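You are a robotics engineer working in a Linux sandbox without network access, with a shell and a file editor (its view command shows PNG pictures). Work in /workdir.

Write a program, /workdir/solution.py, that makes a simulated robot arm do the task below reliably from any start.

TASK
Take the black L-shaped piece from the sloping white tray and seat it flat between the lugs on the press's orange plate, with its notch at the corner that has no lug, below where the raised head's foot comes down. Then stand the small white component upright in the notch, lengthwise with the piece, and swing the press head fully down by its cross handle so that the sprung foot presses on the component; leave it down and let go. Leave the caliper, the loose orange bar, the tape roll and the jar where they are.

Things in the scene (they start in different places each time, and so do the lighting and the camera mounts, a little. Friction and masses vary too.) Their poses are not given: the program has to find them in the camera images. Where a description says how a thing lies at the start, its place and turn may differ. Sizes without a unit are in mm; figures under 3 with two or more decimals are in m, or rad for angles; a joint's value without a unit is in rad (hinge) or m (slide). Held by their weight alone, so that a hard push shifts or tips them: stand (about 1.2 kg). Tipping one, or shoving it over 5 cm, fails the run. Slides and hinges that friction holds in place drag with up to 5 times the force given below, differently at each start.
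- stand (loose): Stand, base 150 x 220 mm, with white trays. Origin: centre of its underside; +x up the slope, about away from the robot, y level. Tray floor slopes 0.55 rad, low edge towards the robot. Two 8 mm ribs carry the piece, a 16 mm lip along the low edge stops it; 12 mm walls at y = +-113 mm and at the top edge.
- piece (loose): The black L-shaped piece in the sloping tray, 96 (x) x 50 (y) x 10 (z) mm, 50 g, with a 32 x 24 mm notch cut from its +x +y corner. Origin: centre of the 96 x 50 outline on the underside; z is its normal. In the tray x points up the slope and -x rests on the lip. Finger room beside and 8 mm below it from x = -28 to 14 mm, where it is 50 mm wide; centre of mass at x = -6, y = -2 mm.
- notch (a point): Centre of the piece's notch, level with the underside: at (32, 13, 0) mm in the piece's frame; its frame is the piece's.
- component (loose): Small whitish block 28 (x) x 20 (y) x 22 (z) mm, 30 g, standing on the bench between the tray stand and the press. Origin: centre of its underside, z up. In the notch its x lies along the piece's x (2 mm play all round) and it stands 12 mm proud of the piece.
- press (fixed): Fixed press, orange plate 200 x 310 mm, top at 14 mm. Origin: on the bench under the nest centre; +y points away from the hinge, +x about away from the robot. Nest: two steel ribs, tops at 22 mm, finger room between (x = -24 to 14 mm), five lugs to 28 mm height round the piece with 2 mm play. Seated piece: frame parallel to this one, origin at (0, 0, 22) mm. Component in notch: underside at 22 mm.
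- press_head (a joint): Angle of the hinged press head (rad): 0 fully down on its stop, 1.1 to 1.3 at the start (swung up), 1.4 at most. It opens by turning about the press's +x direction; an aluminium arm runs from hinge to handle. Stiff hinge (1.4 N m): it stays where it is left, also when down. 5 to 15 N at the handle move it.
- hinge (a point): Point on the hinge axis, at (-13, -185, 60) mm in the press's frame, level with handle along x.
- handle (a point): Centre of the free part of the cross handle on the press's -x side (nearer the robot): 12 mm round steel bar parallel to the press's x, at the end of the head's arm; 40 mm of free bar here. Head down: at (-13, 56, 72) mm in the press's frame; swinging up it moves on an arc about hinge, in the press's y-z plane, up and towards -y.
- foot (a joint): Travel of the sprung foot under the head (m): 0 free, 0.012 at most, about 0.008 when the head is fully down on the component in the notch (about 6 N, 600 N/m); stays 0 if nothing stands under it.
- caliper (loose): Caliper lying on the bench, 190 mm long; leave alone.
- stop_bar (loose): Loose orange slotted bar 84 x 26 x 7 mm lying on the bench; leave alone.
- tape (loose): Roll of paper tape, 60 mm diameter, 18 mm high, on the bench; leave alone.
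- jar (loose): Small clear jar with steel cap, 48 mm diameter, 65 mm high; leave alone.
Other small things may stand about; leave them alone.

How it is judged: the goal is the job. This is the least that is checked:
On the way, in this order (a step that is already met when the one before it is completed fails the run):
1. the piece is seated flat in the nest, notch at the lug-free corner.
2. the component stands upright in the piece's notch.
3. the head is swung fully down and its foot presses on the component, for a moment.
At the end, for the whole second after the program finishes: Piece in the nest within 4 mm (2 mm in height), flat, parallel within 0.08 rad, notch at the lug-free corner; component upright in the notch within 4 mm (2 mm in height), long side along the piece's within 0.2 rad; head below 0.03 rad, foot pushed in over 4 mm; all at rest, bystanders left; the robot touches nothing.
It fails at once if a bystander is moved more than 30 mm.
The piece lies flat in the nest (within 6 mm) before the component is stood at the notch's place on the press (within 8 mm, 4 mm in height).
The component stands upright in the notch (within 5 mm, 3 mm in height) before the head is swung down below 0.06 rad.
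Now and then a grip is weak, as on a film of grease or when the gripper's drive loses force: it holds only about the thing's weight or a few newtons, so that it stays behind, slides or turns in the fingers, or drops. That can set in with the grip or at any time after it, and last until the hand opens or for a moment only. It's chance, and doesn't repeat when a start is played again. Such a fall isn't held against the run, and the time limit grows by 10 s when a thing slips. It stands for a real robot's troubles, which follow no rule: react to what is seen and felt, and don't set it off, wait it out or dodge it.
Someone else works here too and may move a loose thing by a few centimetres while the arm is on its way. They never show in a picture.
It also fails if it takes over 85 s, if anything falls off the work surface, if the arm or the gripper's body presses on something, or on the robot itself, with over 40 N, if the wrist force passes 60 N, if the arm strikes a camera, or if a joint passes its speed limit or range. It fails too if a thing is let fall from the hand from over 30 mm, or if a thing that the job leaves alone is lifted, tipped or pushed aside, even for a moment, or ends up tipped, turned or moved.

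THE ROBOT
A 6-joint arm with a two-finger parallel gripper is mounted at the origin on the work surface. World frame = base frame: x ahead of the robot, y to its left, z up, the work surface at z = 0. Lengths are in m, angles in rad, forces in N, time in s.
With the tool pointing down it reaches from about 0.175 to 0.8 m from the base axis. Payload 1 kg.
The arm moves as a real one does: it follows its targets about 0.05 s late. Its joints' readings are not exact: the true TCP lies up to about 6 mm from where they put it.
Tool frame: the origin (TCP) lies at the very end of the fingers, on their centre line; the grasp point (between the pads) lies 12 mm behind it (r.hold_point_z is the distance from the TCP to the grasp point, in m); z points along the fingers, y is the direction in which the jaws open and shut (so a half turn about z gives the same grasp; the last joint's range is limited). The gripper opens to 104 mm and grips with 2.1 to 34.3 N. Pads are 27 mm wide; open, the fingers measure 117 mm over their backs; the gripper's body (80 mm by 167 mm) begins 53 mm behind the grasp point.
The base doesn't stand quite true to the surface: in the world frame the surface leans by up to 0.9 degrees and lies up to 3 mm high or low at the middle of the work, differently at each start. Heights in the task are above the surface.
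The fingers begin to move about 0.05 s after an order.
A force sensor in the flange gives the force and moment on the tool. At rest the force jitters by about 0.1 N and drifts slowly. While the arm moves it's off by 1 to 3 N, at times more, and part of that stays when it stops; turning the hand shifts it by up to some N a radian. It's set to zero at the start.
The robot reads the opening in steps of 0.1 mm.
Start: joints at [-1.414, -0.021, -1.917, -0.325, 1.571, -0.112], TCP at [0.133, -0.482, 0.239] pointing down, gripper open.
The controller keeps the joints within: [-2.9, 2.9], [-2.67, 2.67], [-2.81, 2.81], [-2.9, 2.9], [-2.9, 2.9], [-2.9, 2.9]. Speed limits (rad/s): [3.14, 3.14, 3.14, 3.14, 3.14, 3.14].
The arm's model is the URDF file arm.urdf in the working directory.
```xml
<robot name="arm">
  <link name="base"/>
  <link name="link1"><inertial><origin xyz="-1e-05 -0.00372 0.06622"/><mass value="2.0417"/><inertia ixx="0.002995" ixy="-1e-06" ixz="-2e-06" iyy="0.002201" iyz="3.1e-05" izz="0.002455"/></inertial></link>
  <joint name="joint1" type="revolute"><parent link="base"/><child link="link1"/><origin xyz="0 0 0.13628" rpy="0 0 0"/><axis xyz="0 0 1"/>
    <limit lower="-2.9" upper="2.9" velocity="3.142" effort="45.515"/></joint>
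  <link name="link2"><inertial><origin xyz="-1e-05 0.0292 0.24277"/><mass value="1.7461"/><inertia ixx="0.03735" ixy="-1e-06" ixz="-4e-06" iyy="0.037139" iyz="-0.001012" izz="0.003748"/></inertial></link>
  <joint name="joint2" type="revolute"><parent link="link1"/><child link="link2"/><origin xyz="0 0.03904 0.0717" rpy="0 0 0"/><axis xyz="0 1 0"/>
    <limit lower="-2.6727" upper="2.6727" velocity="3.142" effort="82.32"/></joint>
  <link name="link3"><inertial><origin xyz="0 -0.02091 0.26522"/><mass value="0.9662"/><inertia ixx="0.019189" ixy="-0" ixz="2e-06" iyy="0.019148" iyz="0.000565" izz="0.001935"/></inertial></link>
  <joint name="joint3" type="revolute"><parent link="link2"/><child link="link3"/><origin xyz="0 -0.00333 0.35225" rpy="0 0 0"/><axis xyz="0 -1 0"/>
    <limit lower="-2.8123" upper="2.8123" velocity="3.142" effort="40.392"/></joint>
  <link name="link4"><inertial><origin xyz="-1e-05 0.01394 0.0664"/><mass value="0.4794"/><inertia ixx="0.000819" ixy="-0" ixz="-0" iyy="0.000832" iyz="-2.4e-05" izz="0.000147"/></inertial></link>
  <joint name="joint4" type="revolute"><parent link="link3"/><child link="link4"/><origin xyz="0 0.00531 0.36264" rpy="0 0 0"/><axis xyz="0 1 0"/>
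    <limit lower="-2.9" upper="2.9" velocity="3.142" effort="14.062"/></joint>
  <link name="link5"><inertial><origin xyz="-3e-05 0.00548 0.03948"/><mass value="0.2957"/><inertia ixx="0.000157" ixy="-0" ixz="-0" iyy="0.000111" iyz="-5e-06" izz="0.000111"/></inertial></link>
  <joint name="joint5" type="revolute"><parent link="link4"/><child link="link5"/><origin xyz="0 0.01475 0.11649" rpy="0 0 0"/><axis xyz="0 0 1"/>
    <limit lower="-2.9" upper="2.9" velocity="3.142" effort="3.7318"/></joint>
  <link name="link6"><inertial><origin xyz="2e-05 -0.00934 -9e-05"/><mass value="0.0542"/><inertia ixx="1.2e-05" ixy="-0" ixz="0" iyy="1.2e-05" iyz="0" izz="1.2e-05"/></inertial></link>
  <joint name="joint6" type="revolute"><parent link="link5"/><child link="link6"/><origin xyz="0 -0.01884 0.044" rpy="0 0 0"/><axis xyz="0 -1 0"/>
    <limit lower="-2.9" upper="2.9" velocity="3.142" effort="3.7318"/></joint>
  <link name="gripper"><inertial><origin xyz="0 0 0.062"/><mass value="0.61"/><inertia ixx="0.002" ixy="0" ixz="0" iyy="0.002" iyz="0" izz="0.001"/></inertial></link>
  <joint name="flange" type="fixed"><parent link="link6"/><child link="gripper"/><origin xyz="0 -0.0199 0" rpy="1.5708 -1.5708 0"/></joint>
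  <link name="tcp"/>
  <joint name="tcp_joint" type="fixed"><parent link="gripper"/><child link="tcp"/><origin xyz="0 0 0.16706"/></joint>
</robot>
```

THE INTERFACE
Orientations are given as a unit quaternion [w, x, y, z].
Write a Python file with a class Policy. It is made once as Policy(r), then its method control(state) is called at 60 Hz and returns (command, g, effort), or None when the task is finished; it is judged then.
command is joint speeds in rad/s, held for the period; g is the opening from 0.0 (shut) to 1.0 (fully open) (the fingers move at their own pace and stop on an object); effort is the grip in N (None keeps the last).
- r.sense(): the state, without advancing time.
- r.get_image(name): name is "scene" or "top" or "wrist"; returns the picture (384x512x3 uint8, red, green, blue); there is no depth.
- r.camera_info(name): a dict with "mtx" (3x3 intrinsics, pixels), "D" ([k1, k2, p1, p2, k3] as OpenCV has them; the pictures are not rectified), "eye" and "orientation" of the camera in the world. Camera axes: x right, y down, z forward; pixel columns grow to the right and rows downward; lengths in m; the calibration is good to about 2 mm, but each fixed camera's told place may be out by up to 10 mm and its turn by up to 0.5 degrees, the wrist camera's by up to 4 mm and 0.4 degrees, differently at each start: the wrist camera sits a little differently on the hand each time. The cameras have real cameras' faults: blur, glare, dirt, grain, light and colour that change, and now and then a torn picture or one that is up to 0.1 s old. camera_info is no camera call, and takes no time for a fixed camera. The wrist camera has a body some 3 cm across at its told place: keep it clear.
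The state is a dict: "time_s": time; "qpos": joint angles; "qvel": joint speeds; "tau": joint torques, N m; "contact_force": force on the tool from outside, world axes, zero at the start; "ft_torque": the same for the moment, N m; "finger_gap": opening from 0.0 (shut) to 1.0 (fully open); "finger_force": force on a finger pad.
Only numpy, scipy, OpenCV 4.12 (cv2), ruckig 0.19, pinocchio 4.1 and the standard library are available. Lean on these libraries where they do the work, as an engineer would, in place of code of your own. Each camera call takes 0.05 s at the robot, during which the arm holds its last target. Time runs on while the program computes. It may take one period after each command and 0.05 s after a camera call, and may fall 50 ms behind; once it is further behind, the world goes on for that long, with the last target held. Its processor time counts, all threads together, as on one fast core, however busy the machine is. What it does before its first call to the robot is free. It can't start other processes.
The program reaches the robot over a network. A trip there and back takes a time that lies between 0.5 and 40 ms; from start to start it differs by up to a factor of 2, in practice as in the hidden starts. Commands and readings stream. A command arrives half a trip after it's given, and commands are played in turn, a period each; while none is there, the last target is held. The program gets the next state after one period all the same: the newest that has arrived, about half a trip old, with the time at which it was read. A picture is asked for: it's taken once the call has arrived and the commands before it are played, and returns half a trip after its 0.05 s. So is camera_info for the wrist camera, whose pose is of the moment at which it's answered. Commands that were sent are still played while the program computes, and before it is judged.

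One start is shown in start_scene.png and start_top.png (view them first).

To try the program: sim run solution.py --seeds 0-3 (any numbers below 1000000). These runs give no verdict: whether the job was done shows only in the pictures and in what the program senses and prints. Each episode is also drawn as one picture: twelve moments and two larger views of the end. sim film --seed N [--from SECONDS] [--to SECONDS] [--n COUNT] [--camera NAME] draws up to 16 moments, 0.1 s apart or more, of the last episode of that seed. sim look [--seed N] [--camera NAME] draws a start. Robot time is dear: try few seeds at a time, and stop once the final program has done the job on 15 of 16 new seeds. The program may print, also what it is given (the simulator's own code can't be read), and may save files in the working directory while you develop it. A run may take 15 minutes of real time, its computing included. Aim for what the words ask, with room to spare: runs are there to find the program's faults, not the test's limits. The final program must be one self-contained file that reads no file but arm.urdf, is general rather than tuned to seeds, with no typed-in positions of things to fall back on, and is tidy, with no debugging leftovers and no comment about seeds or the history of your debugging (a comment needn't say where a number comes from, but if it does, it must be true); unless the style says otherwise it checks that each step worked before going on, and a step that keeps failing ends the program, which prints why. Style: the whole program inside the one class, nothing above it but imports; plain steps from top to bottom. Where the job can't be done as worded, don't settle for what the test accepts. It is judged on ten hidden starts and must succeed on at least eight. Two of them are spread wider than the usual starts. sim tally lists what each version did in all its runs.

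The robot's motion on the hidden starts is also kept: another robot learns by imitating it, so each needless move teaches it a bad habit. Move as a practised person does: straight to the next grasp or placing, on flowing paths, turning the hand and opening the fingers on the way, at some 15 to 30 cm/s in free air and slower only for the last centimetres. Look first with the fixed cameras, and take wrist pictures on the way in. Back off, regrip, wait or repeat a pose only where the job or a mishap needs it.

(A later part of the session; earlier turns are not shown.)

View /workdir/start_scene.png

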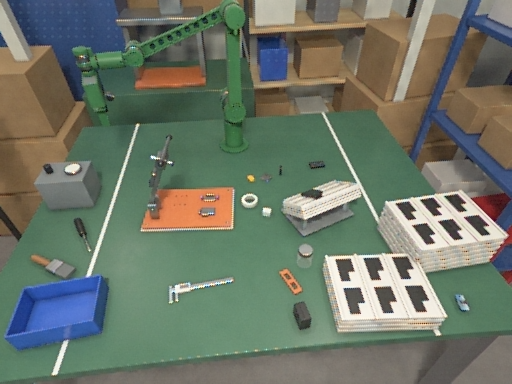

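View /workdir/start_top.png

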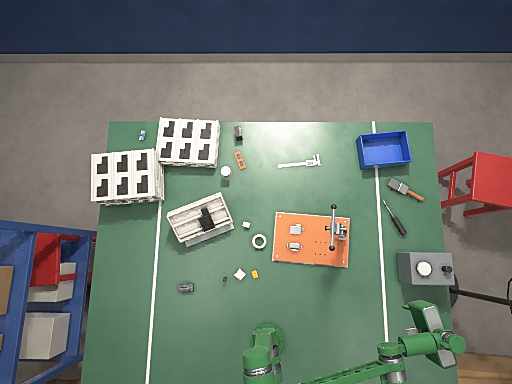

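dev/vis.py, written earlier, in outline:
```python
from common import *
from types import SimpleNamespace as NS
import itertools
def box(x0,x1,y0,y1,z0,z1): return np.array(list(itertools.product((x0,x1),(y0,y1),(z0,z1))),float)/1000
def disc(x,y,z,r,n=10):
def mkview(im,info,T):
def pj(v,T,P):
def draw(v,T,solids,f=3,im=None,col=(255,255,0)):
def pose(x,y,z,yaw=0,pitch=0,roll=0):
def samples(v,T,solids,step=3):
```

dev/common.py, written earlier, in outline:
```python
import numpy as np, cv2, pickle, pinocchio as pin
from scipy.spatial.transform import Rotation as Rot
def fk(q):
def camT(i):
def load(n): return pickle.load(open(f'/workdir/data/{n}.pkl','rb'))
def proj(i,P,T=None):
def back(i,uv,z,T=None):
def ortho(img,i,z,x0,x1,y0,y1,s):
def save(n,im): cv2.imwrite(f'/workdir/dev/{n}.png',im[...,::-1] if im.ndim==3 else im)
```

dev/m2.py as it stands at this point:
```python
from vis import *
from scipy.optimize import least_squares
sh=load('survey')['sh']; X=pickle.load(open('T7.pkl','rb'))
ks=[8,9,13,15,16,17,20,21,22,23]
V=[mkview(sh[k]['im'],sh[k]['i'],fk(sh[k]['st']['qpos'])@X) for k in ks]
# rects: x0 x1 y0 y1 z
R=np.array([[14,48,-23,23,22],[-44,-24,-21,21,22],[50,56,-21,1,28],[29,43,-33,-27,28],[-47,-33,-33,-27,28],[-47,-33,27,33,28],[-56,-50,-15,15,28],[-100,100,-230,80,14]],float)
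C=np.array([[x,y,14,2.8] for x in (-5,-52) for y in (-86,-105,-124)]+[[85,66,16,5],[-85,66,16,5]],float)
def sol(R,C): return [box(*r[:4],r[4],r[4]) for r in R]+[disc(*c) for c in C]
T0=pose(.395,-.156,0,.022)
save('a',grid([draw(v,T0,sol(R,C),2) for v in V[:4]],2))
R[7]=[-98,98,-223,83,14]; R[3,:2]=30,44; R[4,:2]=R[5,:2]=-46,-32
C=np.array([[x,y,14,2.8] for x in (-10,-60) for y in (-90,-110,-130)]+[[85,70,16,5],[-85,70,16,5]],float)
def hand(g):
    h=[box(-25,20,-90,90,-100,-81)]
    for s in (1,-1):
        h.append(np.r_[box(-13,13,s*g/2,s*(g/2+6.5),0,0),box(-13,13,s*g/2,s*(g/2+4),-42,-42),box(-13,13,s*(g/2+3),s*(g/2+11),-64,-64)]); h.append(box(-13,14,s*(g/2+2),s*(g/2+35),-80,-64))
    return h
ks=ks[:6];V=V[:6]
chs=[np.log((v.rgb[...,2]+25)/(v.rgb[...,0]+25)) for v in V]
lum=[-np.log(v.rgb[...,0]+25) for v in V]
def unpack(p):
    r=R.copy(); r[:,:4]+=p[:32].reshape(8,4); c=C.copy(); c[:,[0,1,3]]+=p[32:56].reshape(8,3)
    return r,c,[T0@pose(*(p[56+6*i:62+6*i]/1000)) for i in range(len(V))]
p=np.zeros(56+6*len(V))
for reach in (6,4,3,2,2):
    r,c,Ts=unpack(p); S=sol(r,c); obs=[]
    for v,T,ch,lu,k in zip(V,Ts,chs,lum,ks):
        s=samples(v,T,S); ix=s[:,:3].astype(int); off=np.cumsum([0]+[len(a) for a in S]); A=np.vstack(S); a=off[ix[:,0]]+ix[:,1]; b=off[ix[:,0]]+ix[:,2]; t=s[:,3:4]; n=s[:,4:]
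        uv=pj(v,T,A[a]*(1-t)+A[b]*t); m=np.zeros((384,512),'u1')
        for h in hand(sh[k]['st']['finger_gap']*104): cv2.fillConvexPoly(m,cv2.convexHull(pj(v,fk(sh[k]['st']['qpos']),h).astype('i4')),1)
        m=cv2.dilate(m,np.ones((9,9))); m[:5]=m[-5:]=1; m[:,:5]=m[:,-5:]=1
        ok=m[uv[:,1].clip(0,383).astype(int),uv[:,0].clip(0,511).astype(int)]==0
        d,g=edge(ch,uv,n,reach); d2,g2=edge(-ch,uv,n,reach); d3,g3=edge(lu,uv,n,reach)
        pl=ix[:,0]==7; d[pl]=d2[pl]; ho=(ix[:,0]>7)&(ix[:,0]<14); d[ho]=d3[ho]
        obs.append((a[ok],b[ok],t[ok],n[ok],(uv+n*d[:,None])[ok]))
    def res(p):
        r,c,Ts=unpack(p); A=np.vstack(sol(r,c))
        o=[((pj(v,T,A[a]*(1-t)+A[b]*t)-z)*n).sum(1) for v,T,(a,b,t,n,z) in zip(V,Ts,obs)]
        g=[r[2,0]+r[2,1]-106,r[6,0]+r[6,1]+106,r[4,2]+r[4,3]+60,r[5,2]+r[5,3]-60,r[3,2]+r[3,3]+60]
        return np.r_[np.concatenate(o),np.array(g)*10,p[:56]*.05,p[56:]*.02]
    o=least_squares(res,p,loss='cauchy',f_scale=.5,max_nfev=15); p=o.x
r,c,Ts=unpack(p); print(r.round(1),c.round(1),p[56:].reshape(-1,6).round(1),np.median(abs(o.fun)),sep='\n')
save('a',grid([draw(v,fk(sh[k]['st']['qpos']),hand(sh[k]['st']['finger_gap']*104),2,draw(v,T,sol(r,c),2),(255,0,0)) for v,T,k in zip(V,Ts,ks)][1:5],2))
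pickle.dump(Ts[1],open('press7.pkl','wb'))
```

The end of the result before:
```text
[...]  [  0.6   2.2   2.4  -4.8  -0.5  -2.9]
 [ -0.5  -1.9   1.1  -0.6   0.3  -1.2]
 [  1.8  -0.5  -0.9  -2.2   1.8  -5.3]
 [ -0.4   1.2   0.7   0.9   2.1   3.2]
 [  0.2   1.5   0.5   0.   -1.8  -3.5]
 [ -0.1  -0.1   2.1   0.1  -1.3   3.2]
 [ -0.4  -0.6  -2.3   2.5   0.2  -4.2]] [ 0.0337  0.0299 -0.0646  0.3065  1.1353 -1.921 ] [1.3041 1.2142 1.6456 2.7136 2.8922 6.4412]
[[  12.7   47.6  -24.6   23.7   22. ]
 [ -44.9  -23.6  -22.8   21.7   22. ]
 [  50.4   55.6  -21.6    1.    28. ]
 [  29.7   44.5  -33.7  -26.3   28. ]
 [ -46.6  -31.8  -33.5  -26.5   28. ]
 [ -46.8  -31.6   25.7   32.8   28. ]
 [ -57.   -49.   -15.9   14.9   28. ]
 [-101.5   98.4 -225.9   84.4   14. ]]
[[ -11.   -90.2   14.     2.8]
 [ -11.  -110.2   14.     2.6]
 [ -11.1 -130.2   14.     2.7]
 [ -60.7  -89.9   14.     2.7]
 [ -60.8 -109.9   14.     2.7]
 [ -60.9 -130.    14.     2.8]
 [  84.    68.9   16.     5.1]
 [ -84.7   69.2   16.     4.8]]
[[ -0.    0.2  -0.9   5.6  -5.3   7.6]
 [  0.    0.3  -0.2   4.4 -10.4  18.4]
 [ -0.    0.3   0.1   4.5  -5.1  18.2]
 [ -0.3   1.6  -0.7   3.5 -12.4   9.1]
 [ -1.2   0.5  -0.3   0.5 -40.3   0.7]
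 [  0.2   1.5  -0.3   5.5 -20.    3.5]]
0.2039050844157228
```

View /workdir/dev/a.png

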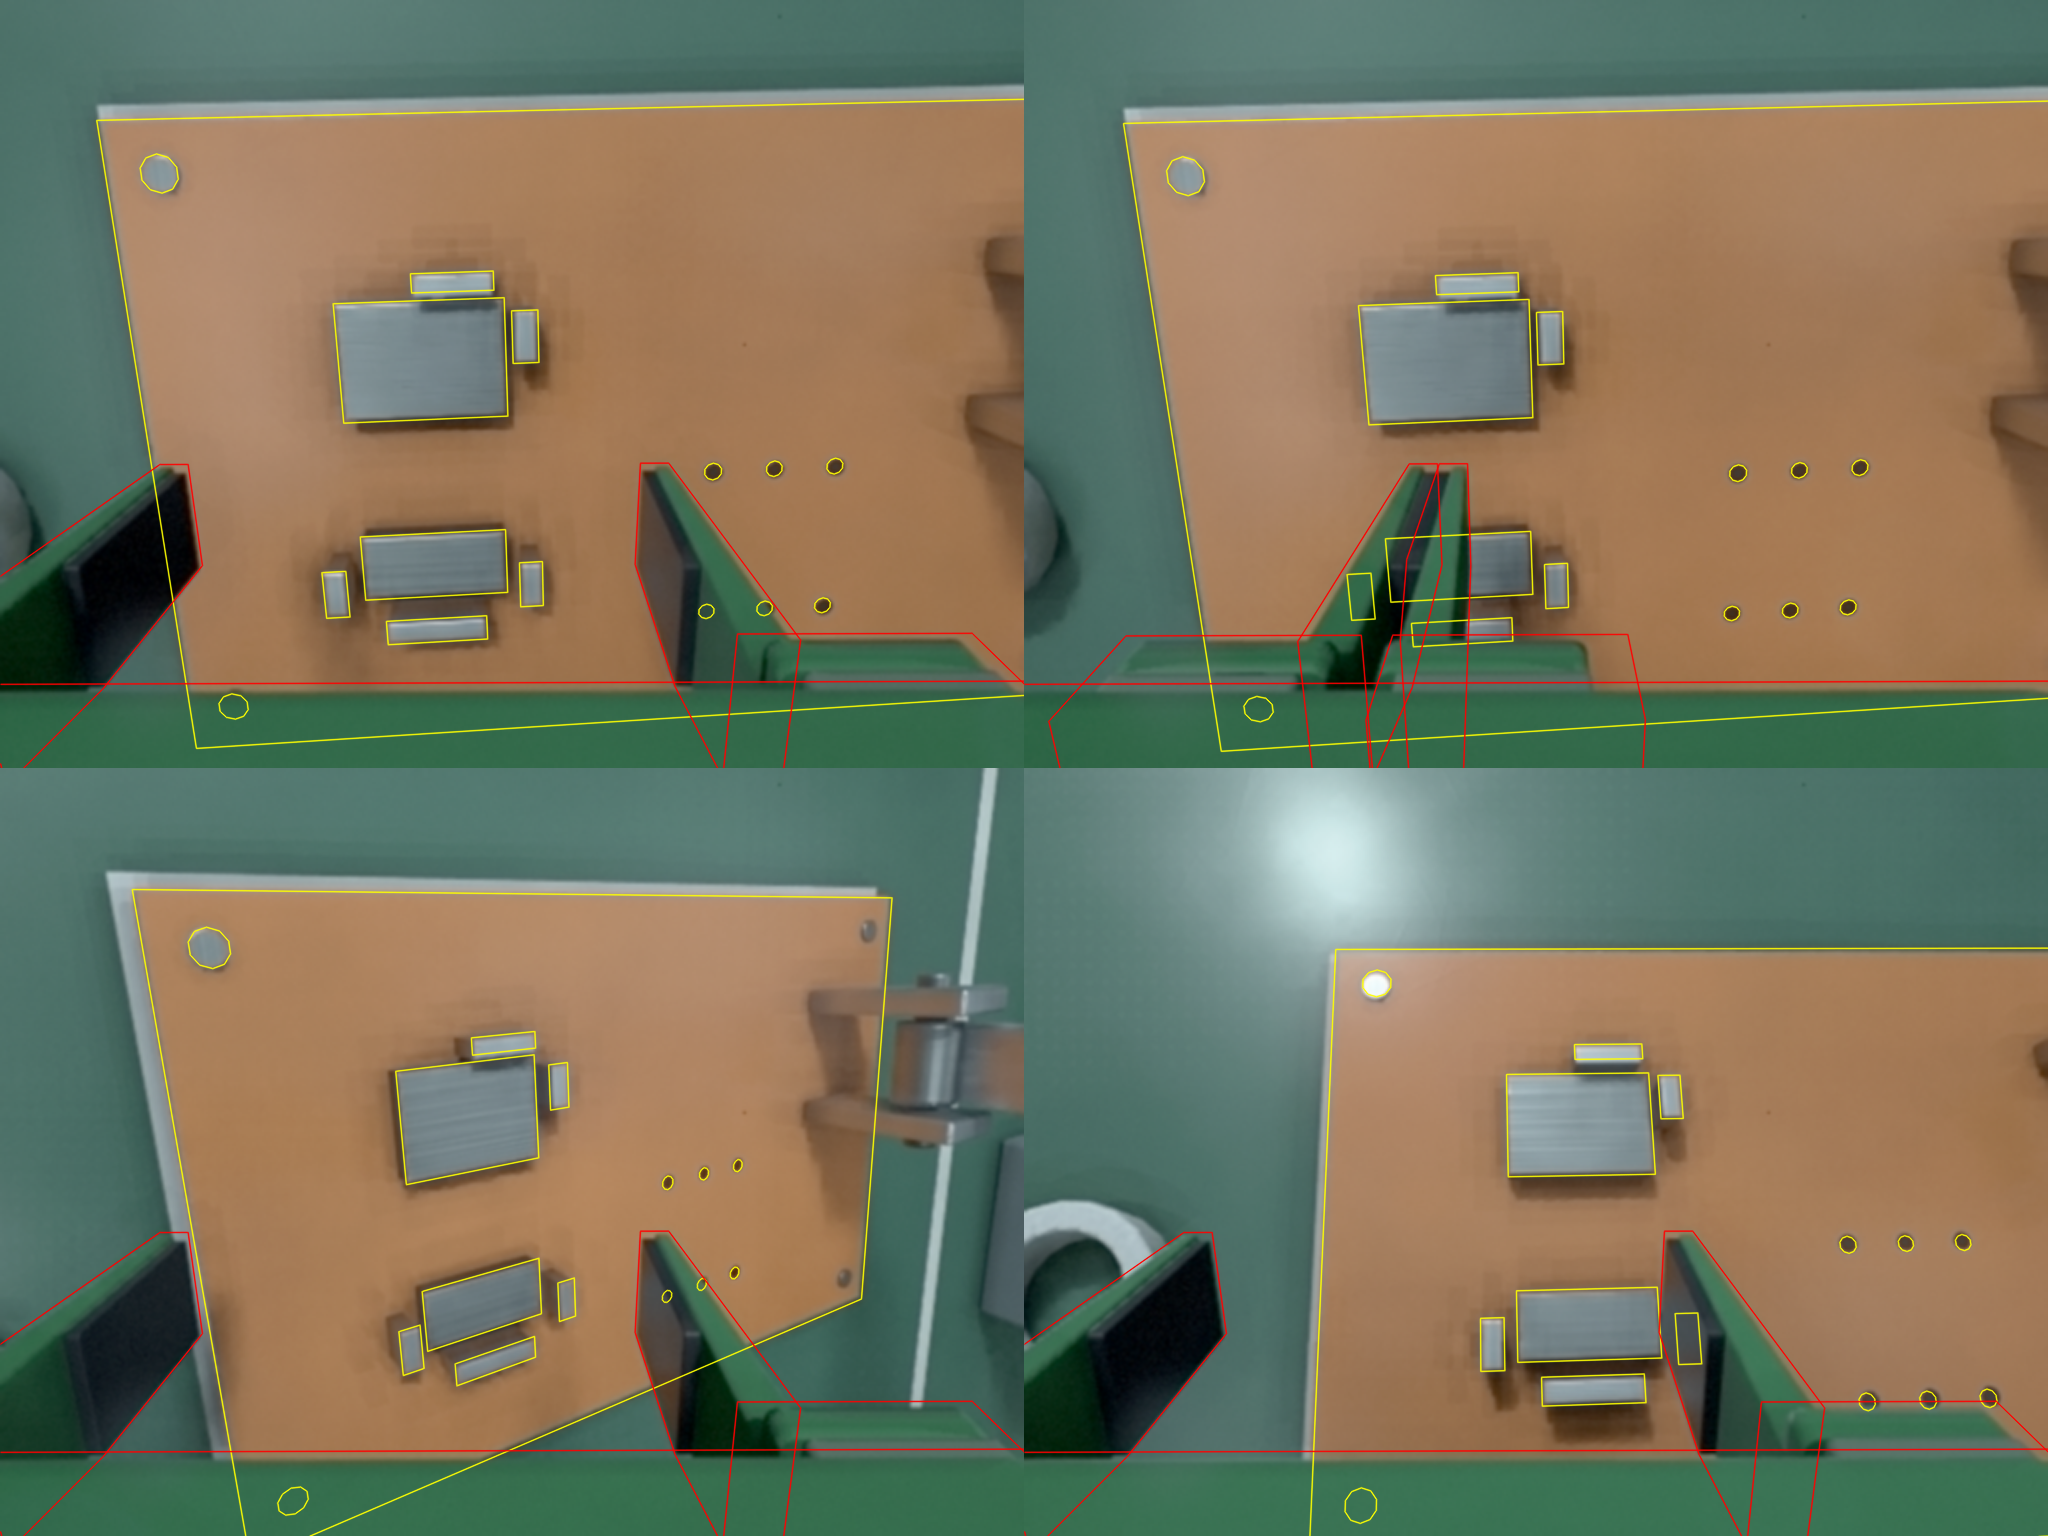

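```bash
cd /workdir/dev; cat >> vis.py <<'E'
def qfit(v,T0,solids,ch,sig,reaches=(8,4,2,2)):
    from scipy.optimize import least_squares
    p=np.zeros(6); sig=np.array(sig)
    for reach in reaches:
        T=T0@pose(*(p*sig)); s=samples(v,T,solids); ix=s[:,:3].astype(int); off=np.cumsum([0]+[len(a) for a in solids]); A=np.vstack(solids)
        P=A[off[ix[:,0]]+ix[:,1]]*(1-s[:,3:4])+A[off[ix[:,0]]+ix[:,2]]*s[:,3:4]; n=s[:,4:]; uv=pj(v,T,P); d,g=edge(ch,uv,n,reach); z=uv+n*d[:,None]; w=np.clip(g/np.percentile(g,70),0,1)
        p=least_squares(lambda p:np.r_[((pj(v,T0@pose(*(p*sig)),P)-z)*n).sum(1)*w,p*.3],p,loss='soft_l1' if reach>3 else 'cauchy',f_scale=.5).x
    return T0@pose(*(p*sig))
def show(T): return np.r_[T[:3,3]*1000,Rot.from_matrix(T[:3,:3]).as_euler('ZYX')]
E
cat > m4.py <<'E'
from vis import *
sh=load('survey')['sh']; X=pickle.load(open('T7.pkl','rb'))
V=[mkview(s['im'],s['i'],fk(s['st']['qpos'])@X) for s in sh]
PIECE=[box(-48,16,-25,25,0,10),box(-48,48,-25,1,0,10)]
T=pose(.465,.275,.09,.2,-.55)
for k in (1,2,3,4):
    T=qfit(V[k],T,PIECE,-V[k].rgb.mean(2),[.02,.02,.02,.1,.02,.02],(14,8,4,2,2)); print(show(T))
    if k==2: Tp=T
Tt=Tp@pose(0,-.018,0)
ST=[box(-54,78,-116,116,-12,4),box(-54,78,-116,116,-40,4)]
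B=pose(*(Tt[:2,3]),0,show(Tt)[3])
d=load('st7'); W=[V[1],V[4],V[22],mkview(d['top'][0],d['top_i'],camT(d['top_i'])),mkview(d['scene'][0],d['scene_i'],camT(d['scene_i'])),V[3]]
ims=[draw(v,B,[box(-60,90,-110,110,0,6)],4,draw(v,Tp,PIECE,4,draw(v,Tt,ST,4),(255,0,0)),(0,255,255)) for v in W]
def crop(v,im,T,s=330):
    u=(pj(v,T,np.zeros((1,3)))[0]*4).astype(int); return cv2.getRectSubPix(im,(2*s,2*s),tuple(map(float,u)))
save('a',np.vstack([np.hstack([ims[0][300:1200,300:1700],ims[1][:900,200:1600]])[:, :2800],np.hstack([cv2.resize(crop(W[i],ims[i],Tt,s),(933,933)) for i,s in((2,380),(3,230),(4,260))]+[np.zeros((933,1,3),'u1')])]))
Tq=pickle.load(open('press7.pkl','rb'))
def head(th): return Tq@pose(0,-.185,.06,0,0,th)
def ball(x,y,z,r):
    u=np.random.RandomState(0).randn(400,3); u/=np.linalg.norm(u,axis=1)[:,None]; return (u*r+[x,y,z])/1000
a=np.arange(16)*np.pi/8
H=[np.array([[x,241+6*np.cos(t),12+6*np.sin(t)] for x in(-40,104) for t in a])/1000,ball(-48,241,12,10),ball(112,241,12,10),box(12,52,178,218,-12,22),box(26,38,192,204,22,48),box(22,42,188,208,-26,-18)]
save('b',grid([draw(V[k],head(1.28),H,2) for k in (19,20,21,22,23,24)],2))
E
python m4.py
```

View /workdir/dev/a.png

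View /workdir/dev/b.png

```text
[466.9373 281.2572  94.642    0.1782  -0.6351   0.0375]
[466.7594 280.5433  94.4216   0.1732  -0.6219   0.0364]
[466.1552 280.9816  94.4635   0.1739  -0.6162   0.0394]
[469.0104 281.9868  92.5052   0.1874  -0.553    0.0141]
```

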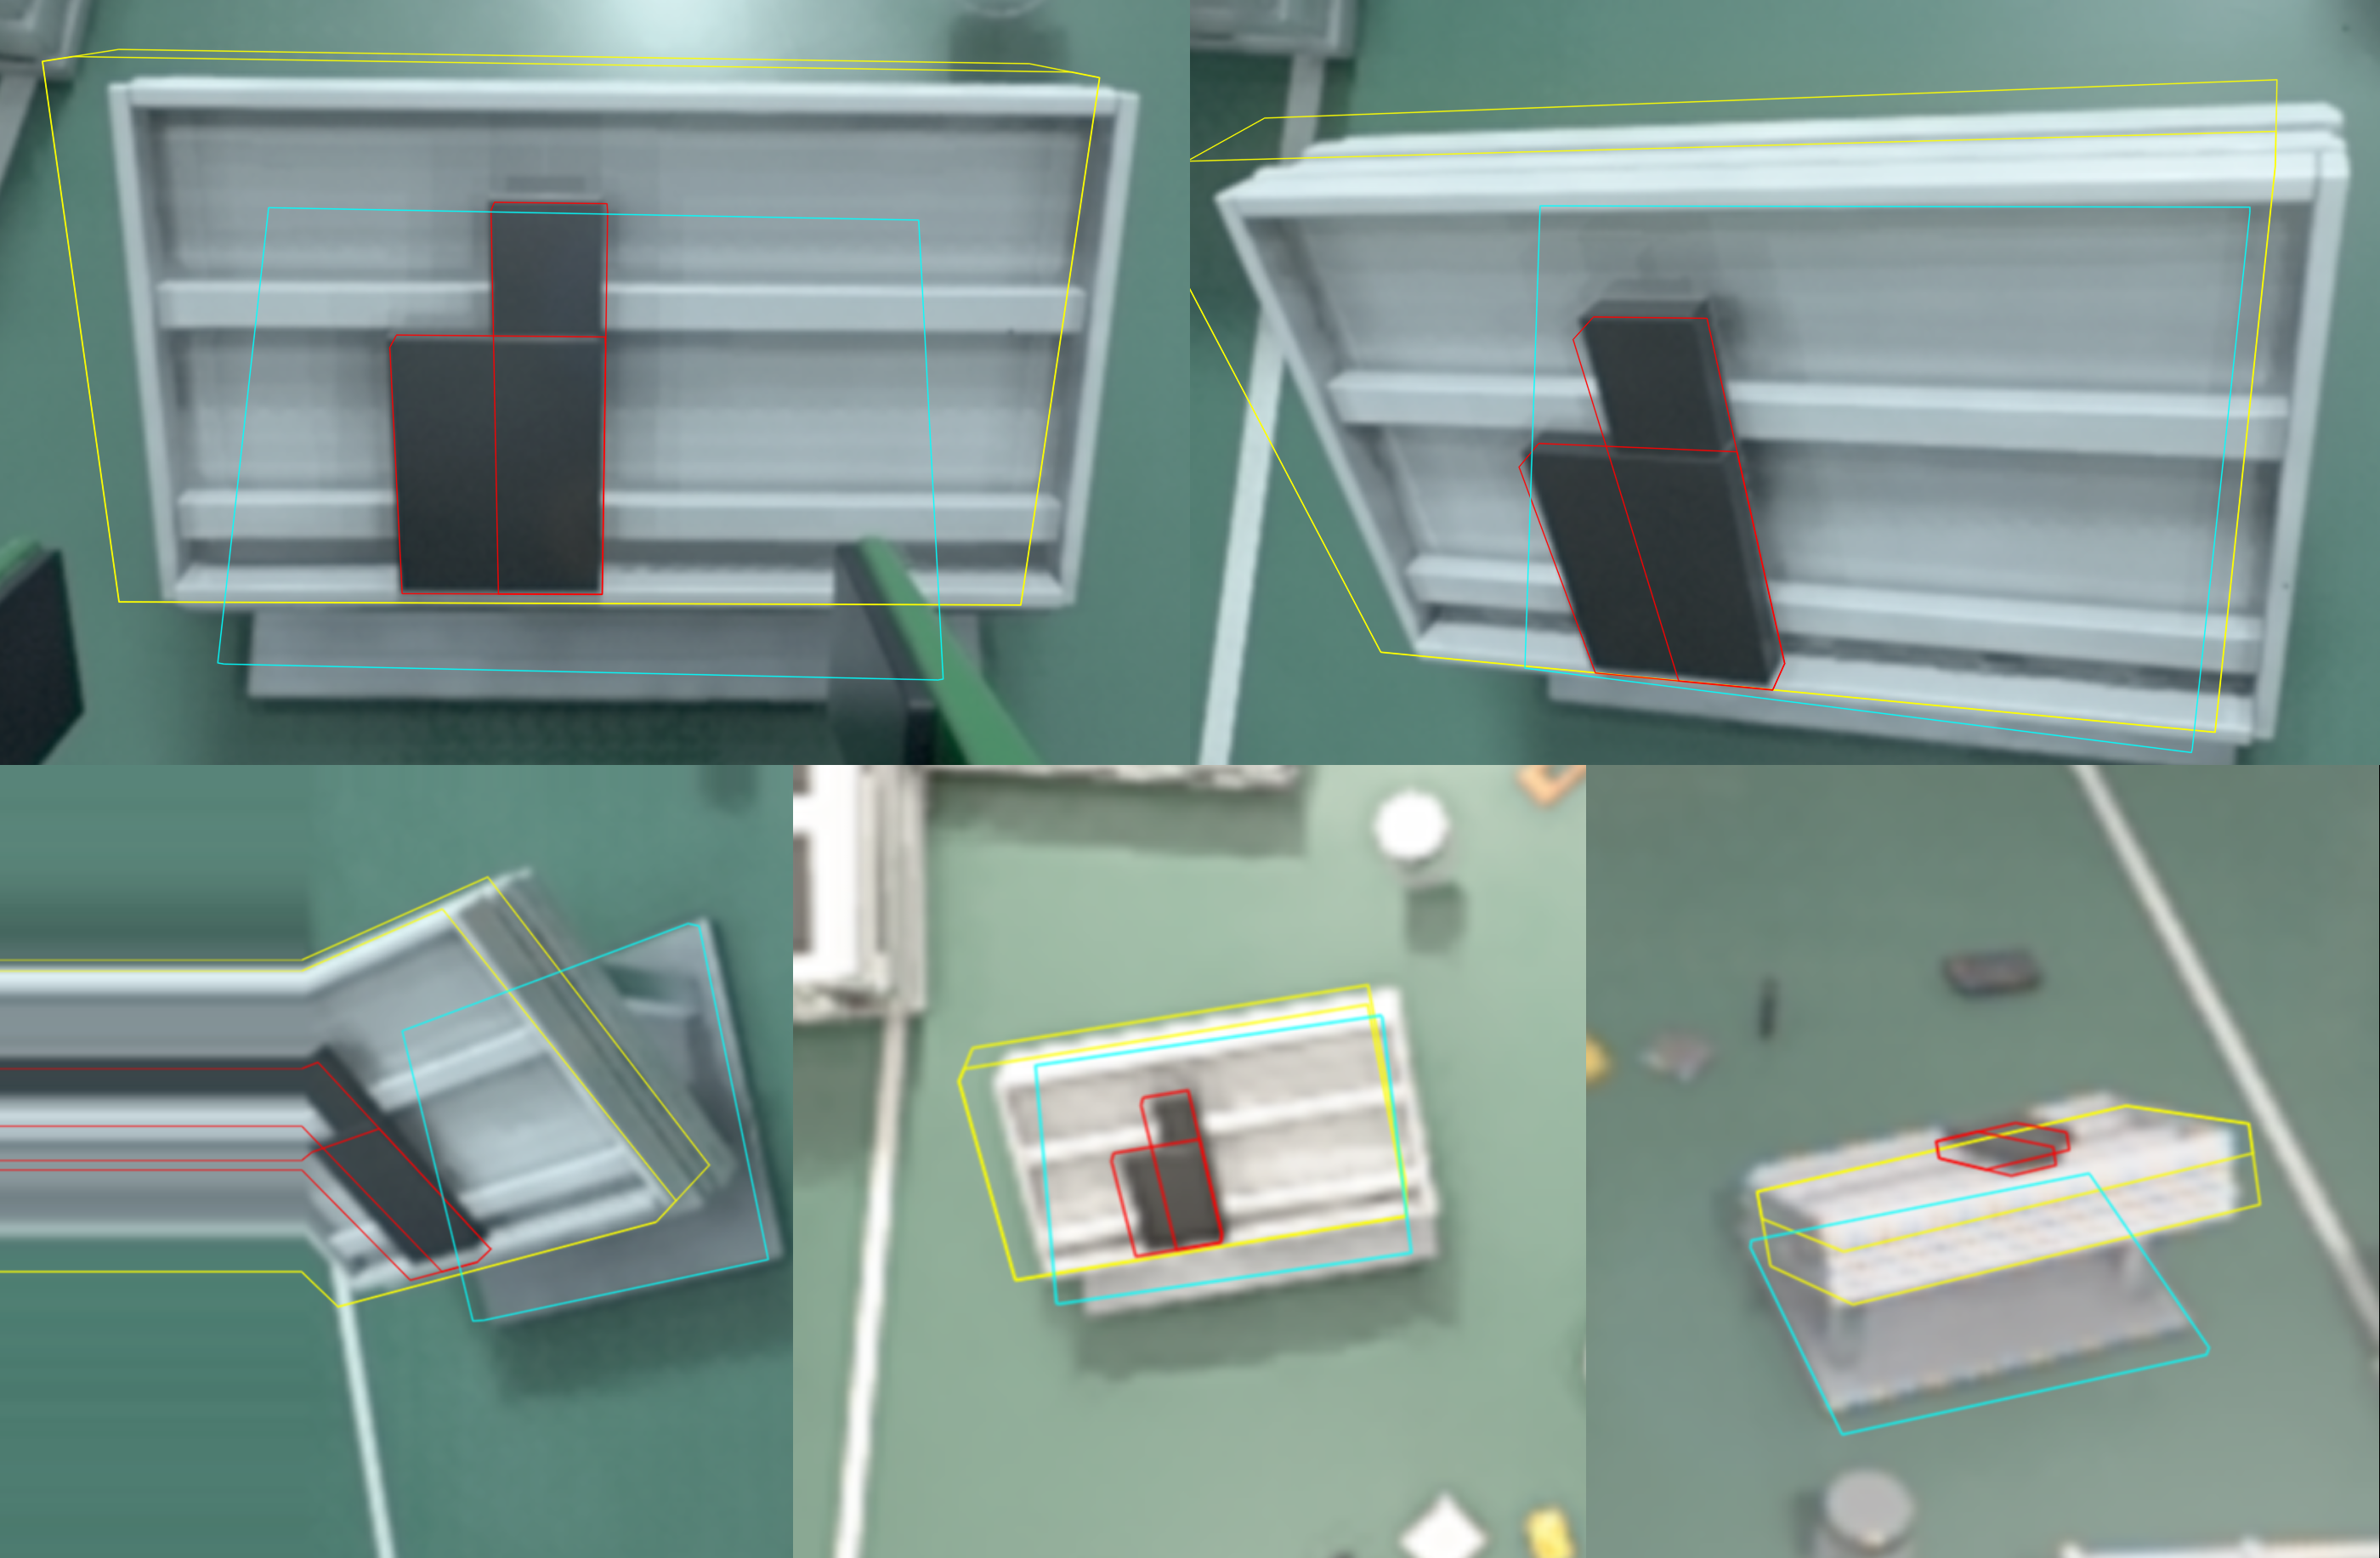

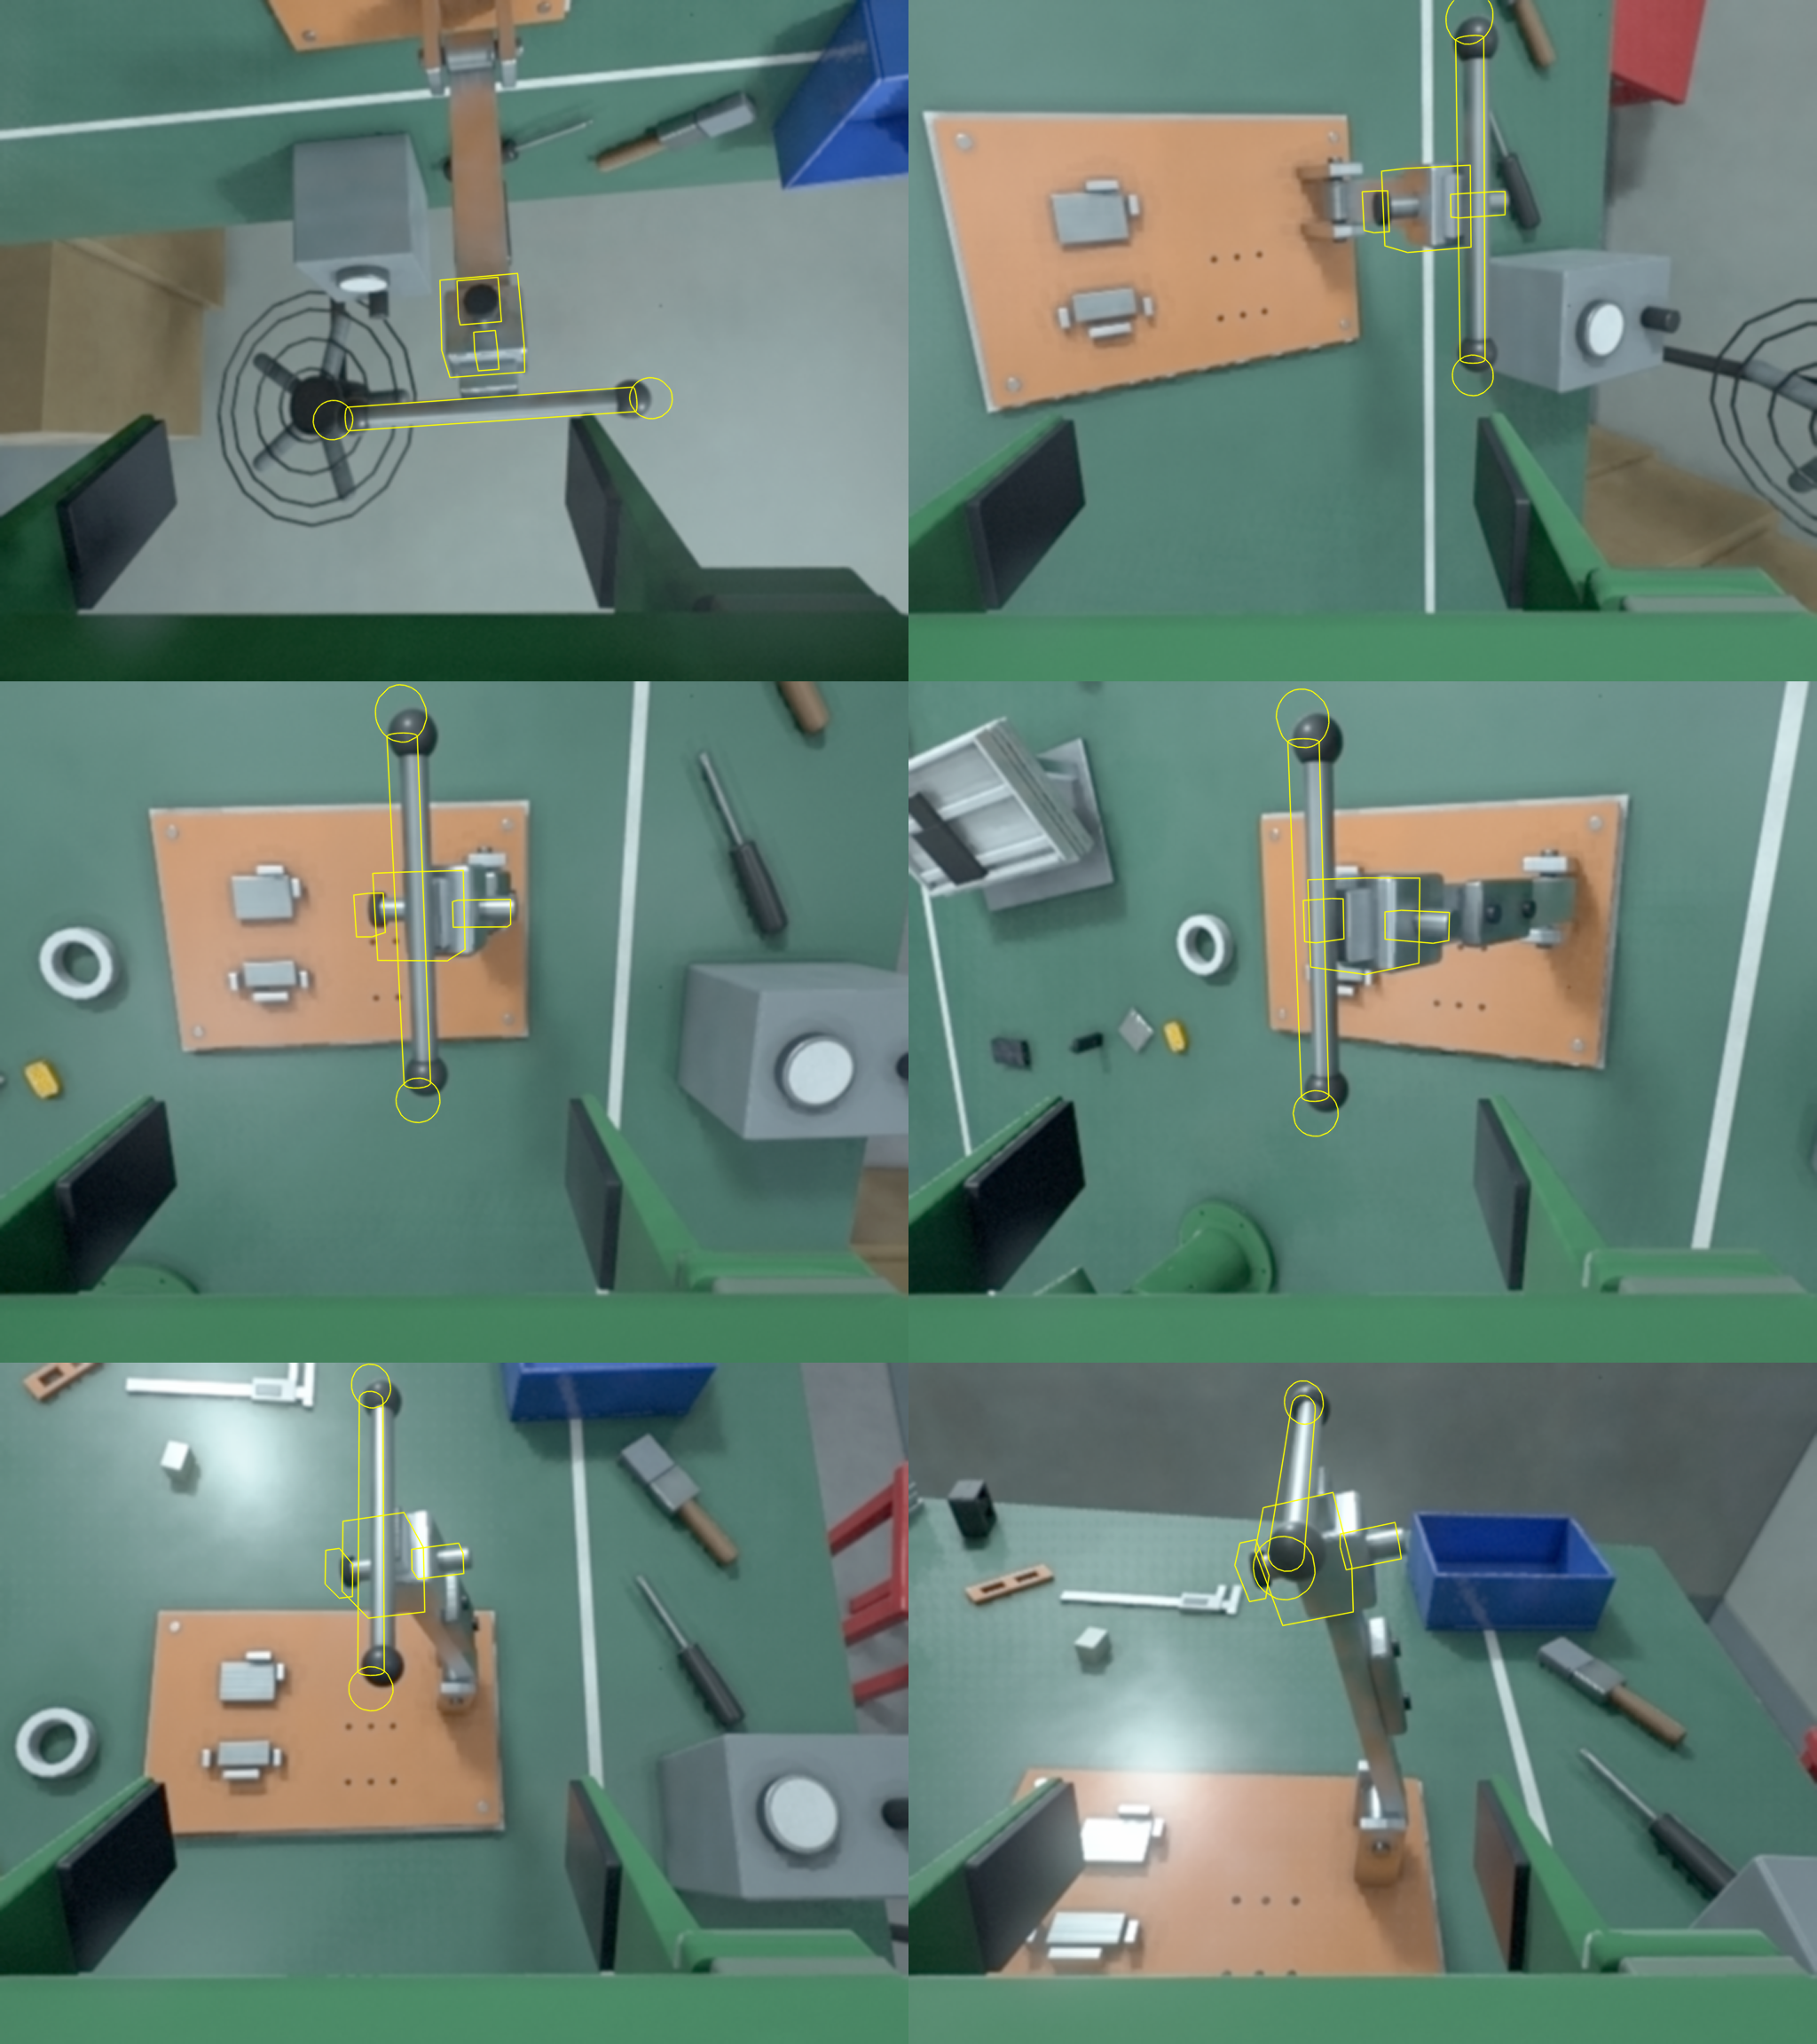

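```bash
cd /workdir/dev; cat >> common.py <<'E'
def plot(name,t,panels,W=1700,H=210):
    out=[]
    cols=[(220,0,0),(0,150,0),(0,0,230),(200,140,0),(160,0,180),(0,160,170)]
    for title,Y in panels:
        Y=np.asarray(Y,float).reshape(len(t),-1); im=np.full((H,W,3),255,'u1'); lo,hi=Y.min(),Y.max()+1e-9
        X=(t-t[0])/(t[-1]-t[0])*(W-70)+60
        for s in np.arange(np.ceil(t[0]),t[-1]):
            x=int(np.interp(s,t,X)); cv2.line(im,(x,0),(x,H),(225,)*3); cv2.putText(im,'%d'%s,(x,H-2),0,.35,(0,0,0))
        for v in np.linspace(lo,hi,5):
            y=int(H-12-(v-lo)/(hi-lo)*(H-24)); cv2.line(im,(60,y),(W,y),(225,)*3); cv2.putText(im,'%.3g'%v,(0,y+4),0,.4,(0,0,0))
        for k in range(Y.shape[1]): cv2.polylines(im,[np.c_[X,H-12-(Y[:,k]-lo)/(hi-lo)*(H-24)].astype('i4')],False,cols[k%6],1,cv2.LINE_AA)
        cv2.putText(im,title,(70,14),0,.5,(0,0,0)); out.append(im)
    save(name,np.vstack(out))
E
python -c "
from common import *
L=load('survey')['log']; L=L[(L[:,0]>8.3)&(L[:,0]<20)]; t=L[:,0]
off=np.array([-.0004,-.0015,.0038,-.0614,-.0003,0])
pc=np.array([fk(q+off)[:3,3] for q in L[:,1:7]]); pm=np.array([fk(q)[:3,3] for q in L[:,7:13]])
plot('a',t,[('pos',pm),('err mm',np.clip((pm-pc)*1000,-2,2)),('qerr',np.clip(L[:,7:13]-L[:,1:7]-off,-.004,.004)),('F',L[:,13:16]),('gap',L[:,16]),('dt',np.gradient(t))])"
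```

View /workdir/dev/a.png

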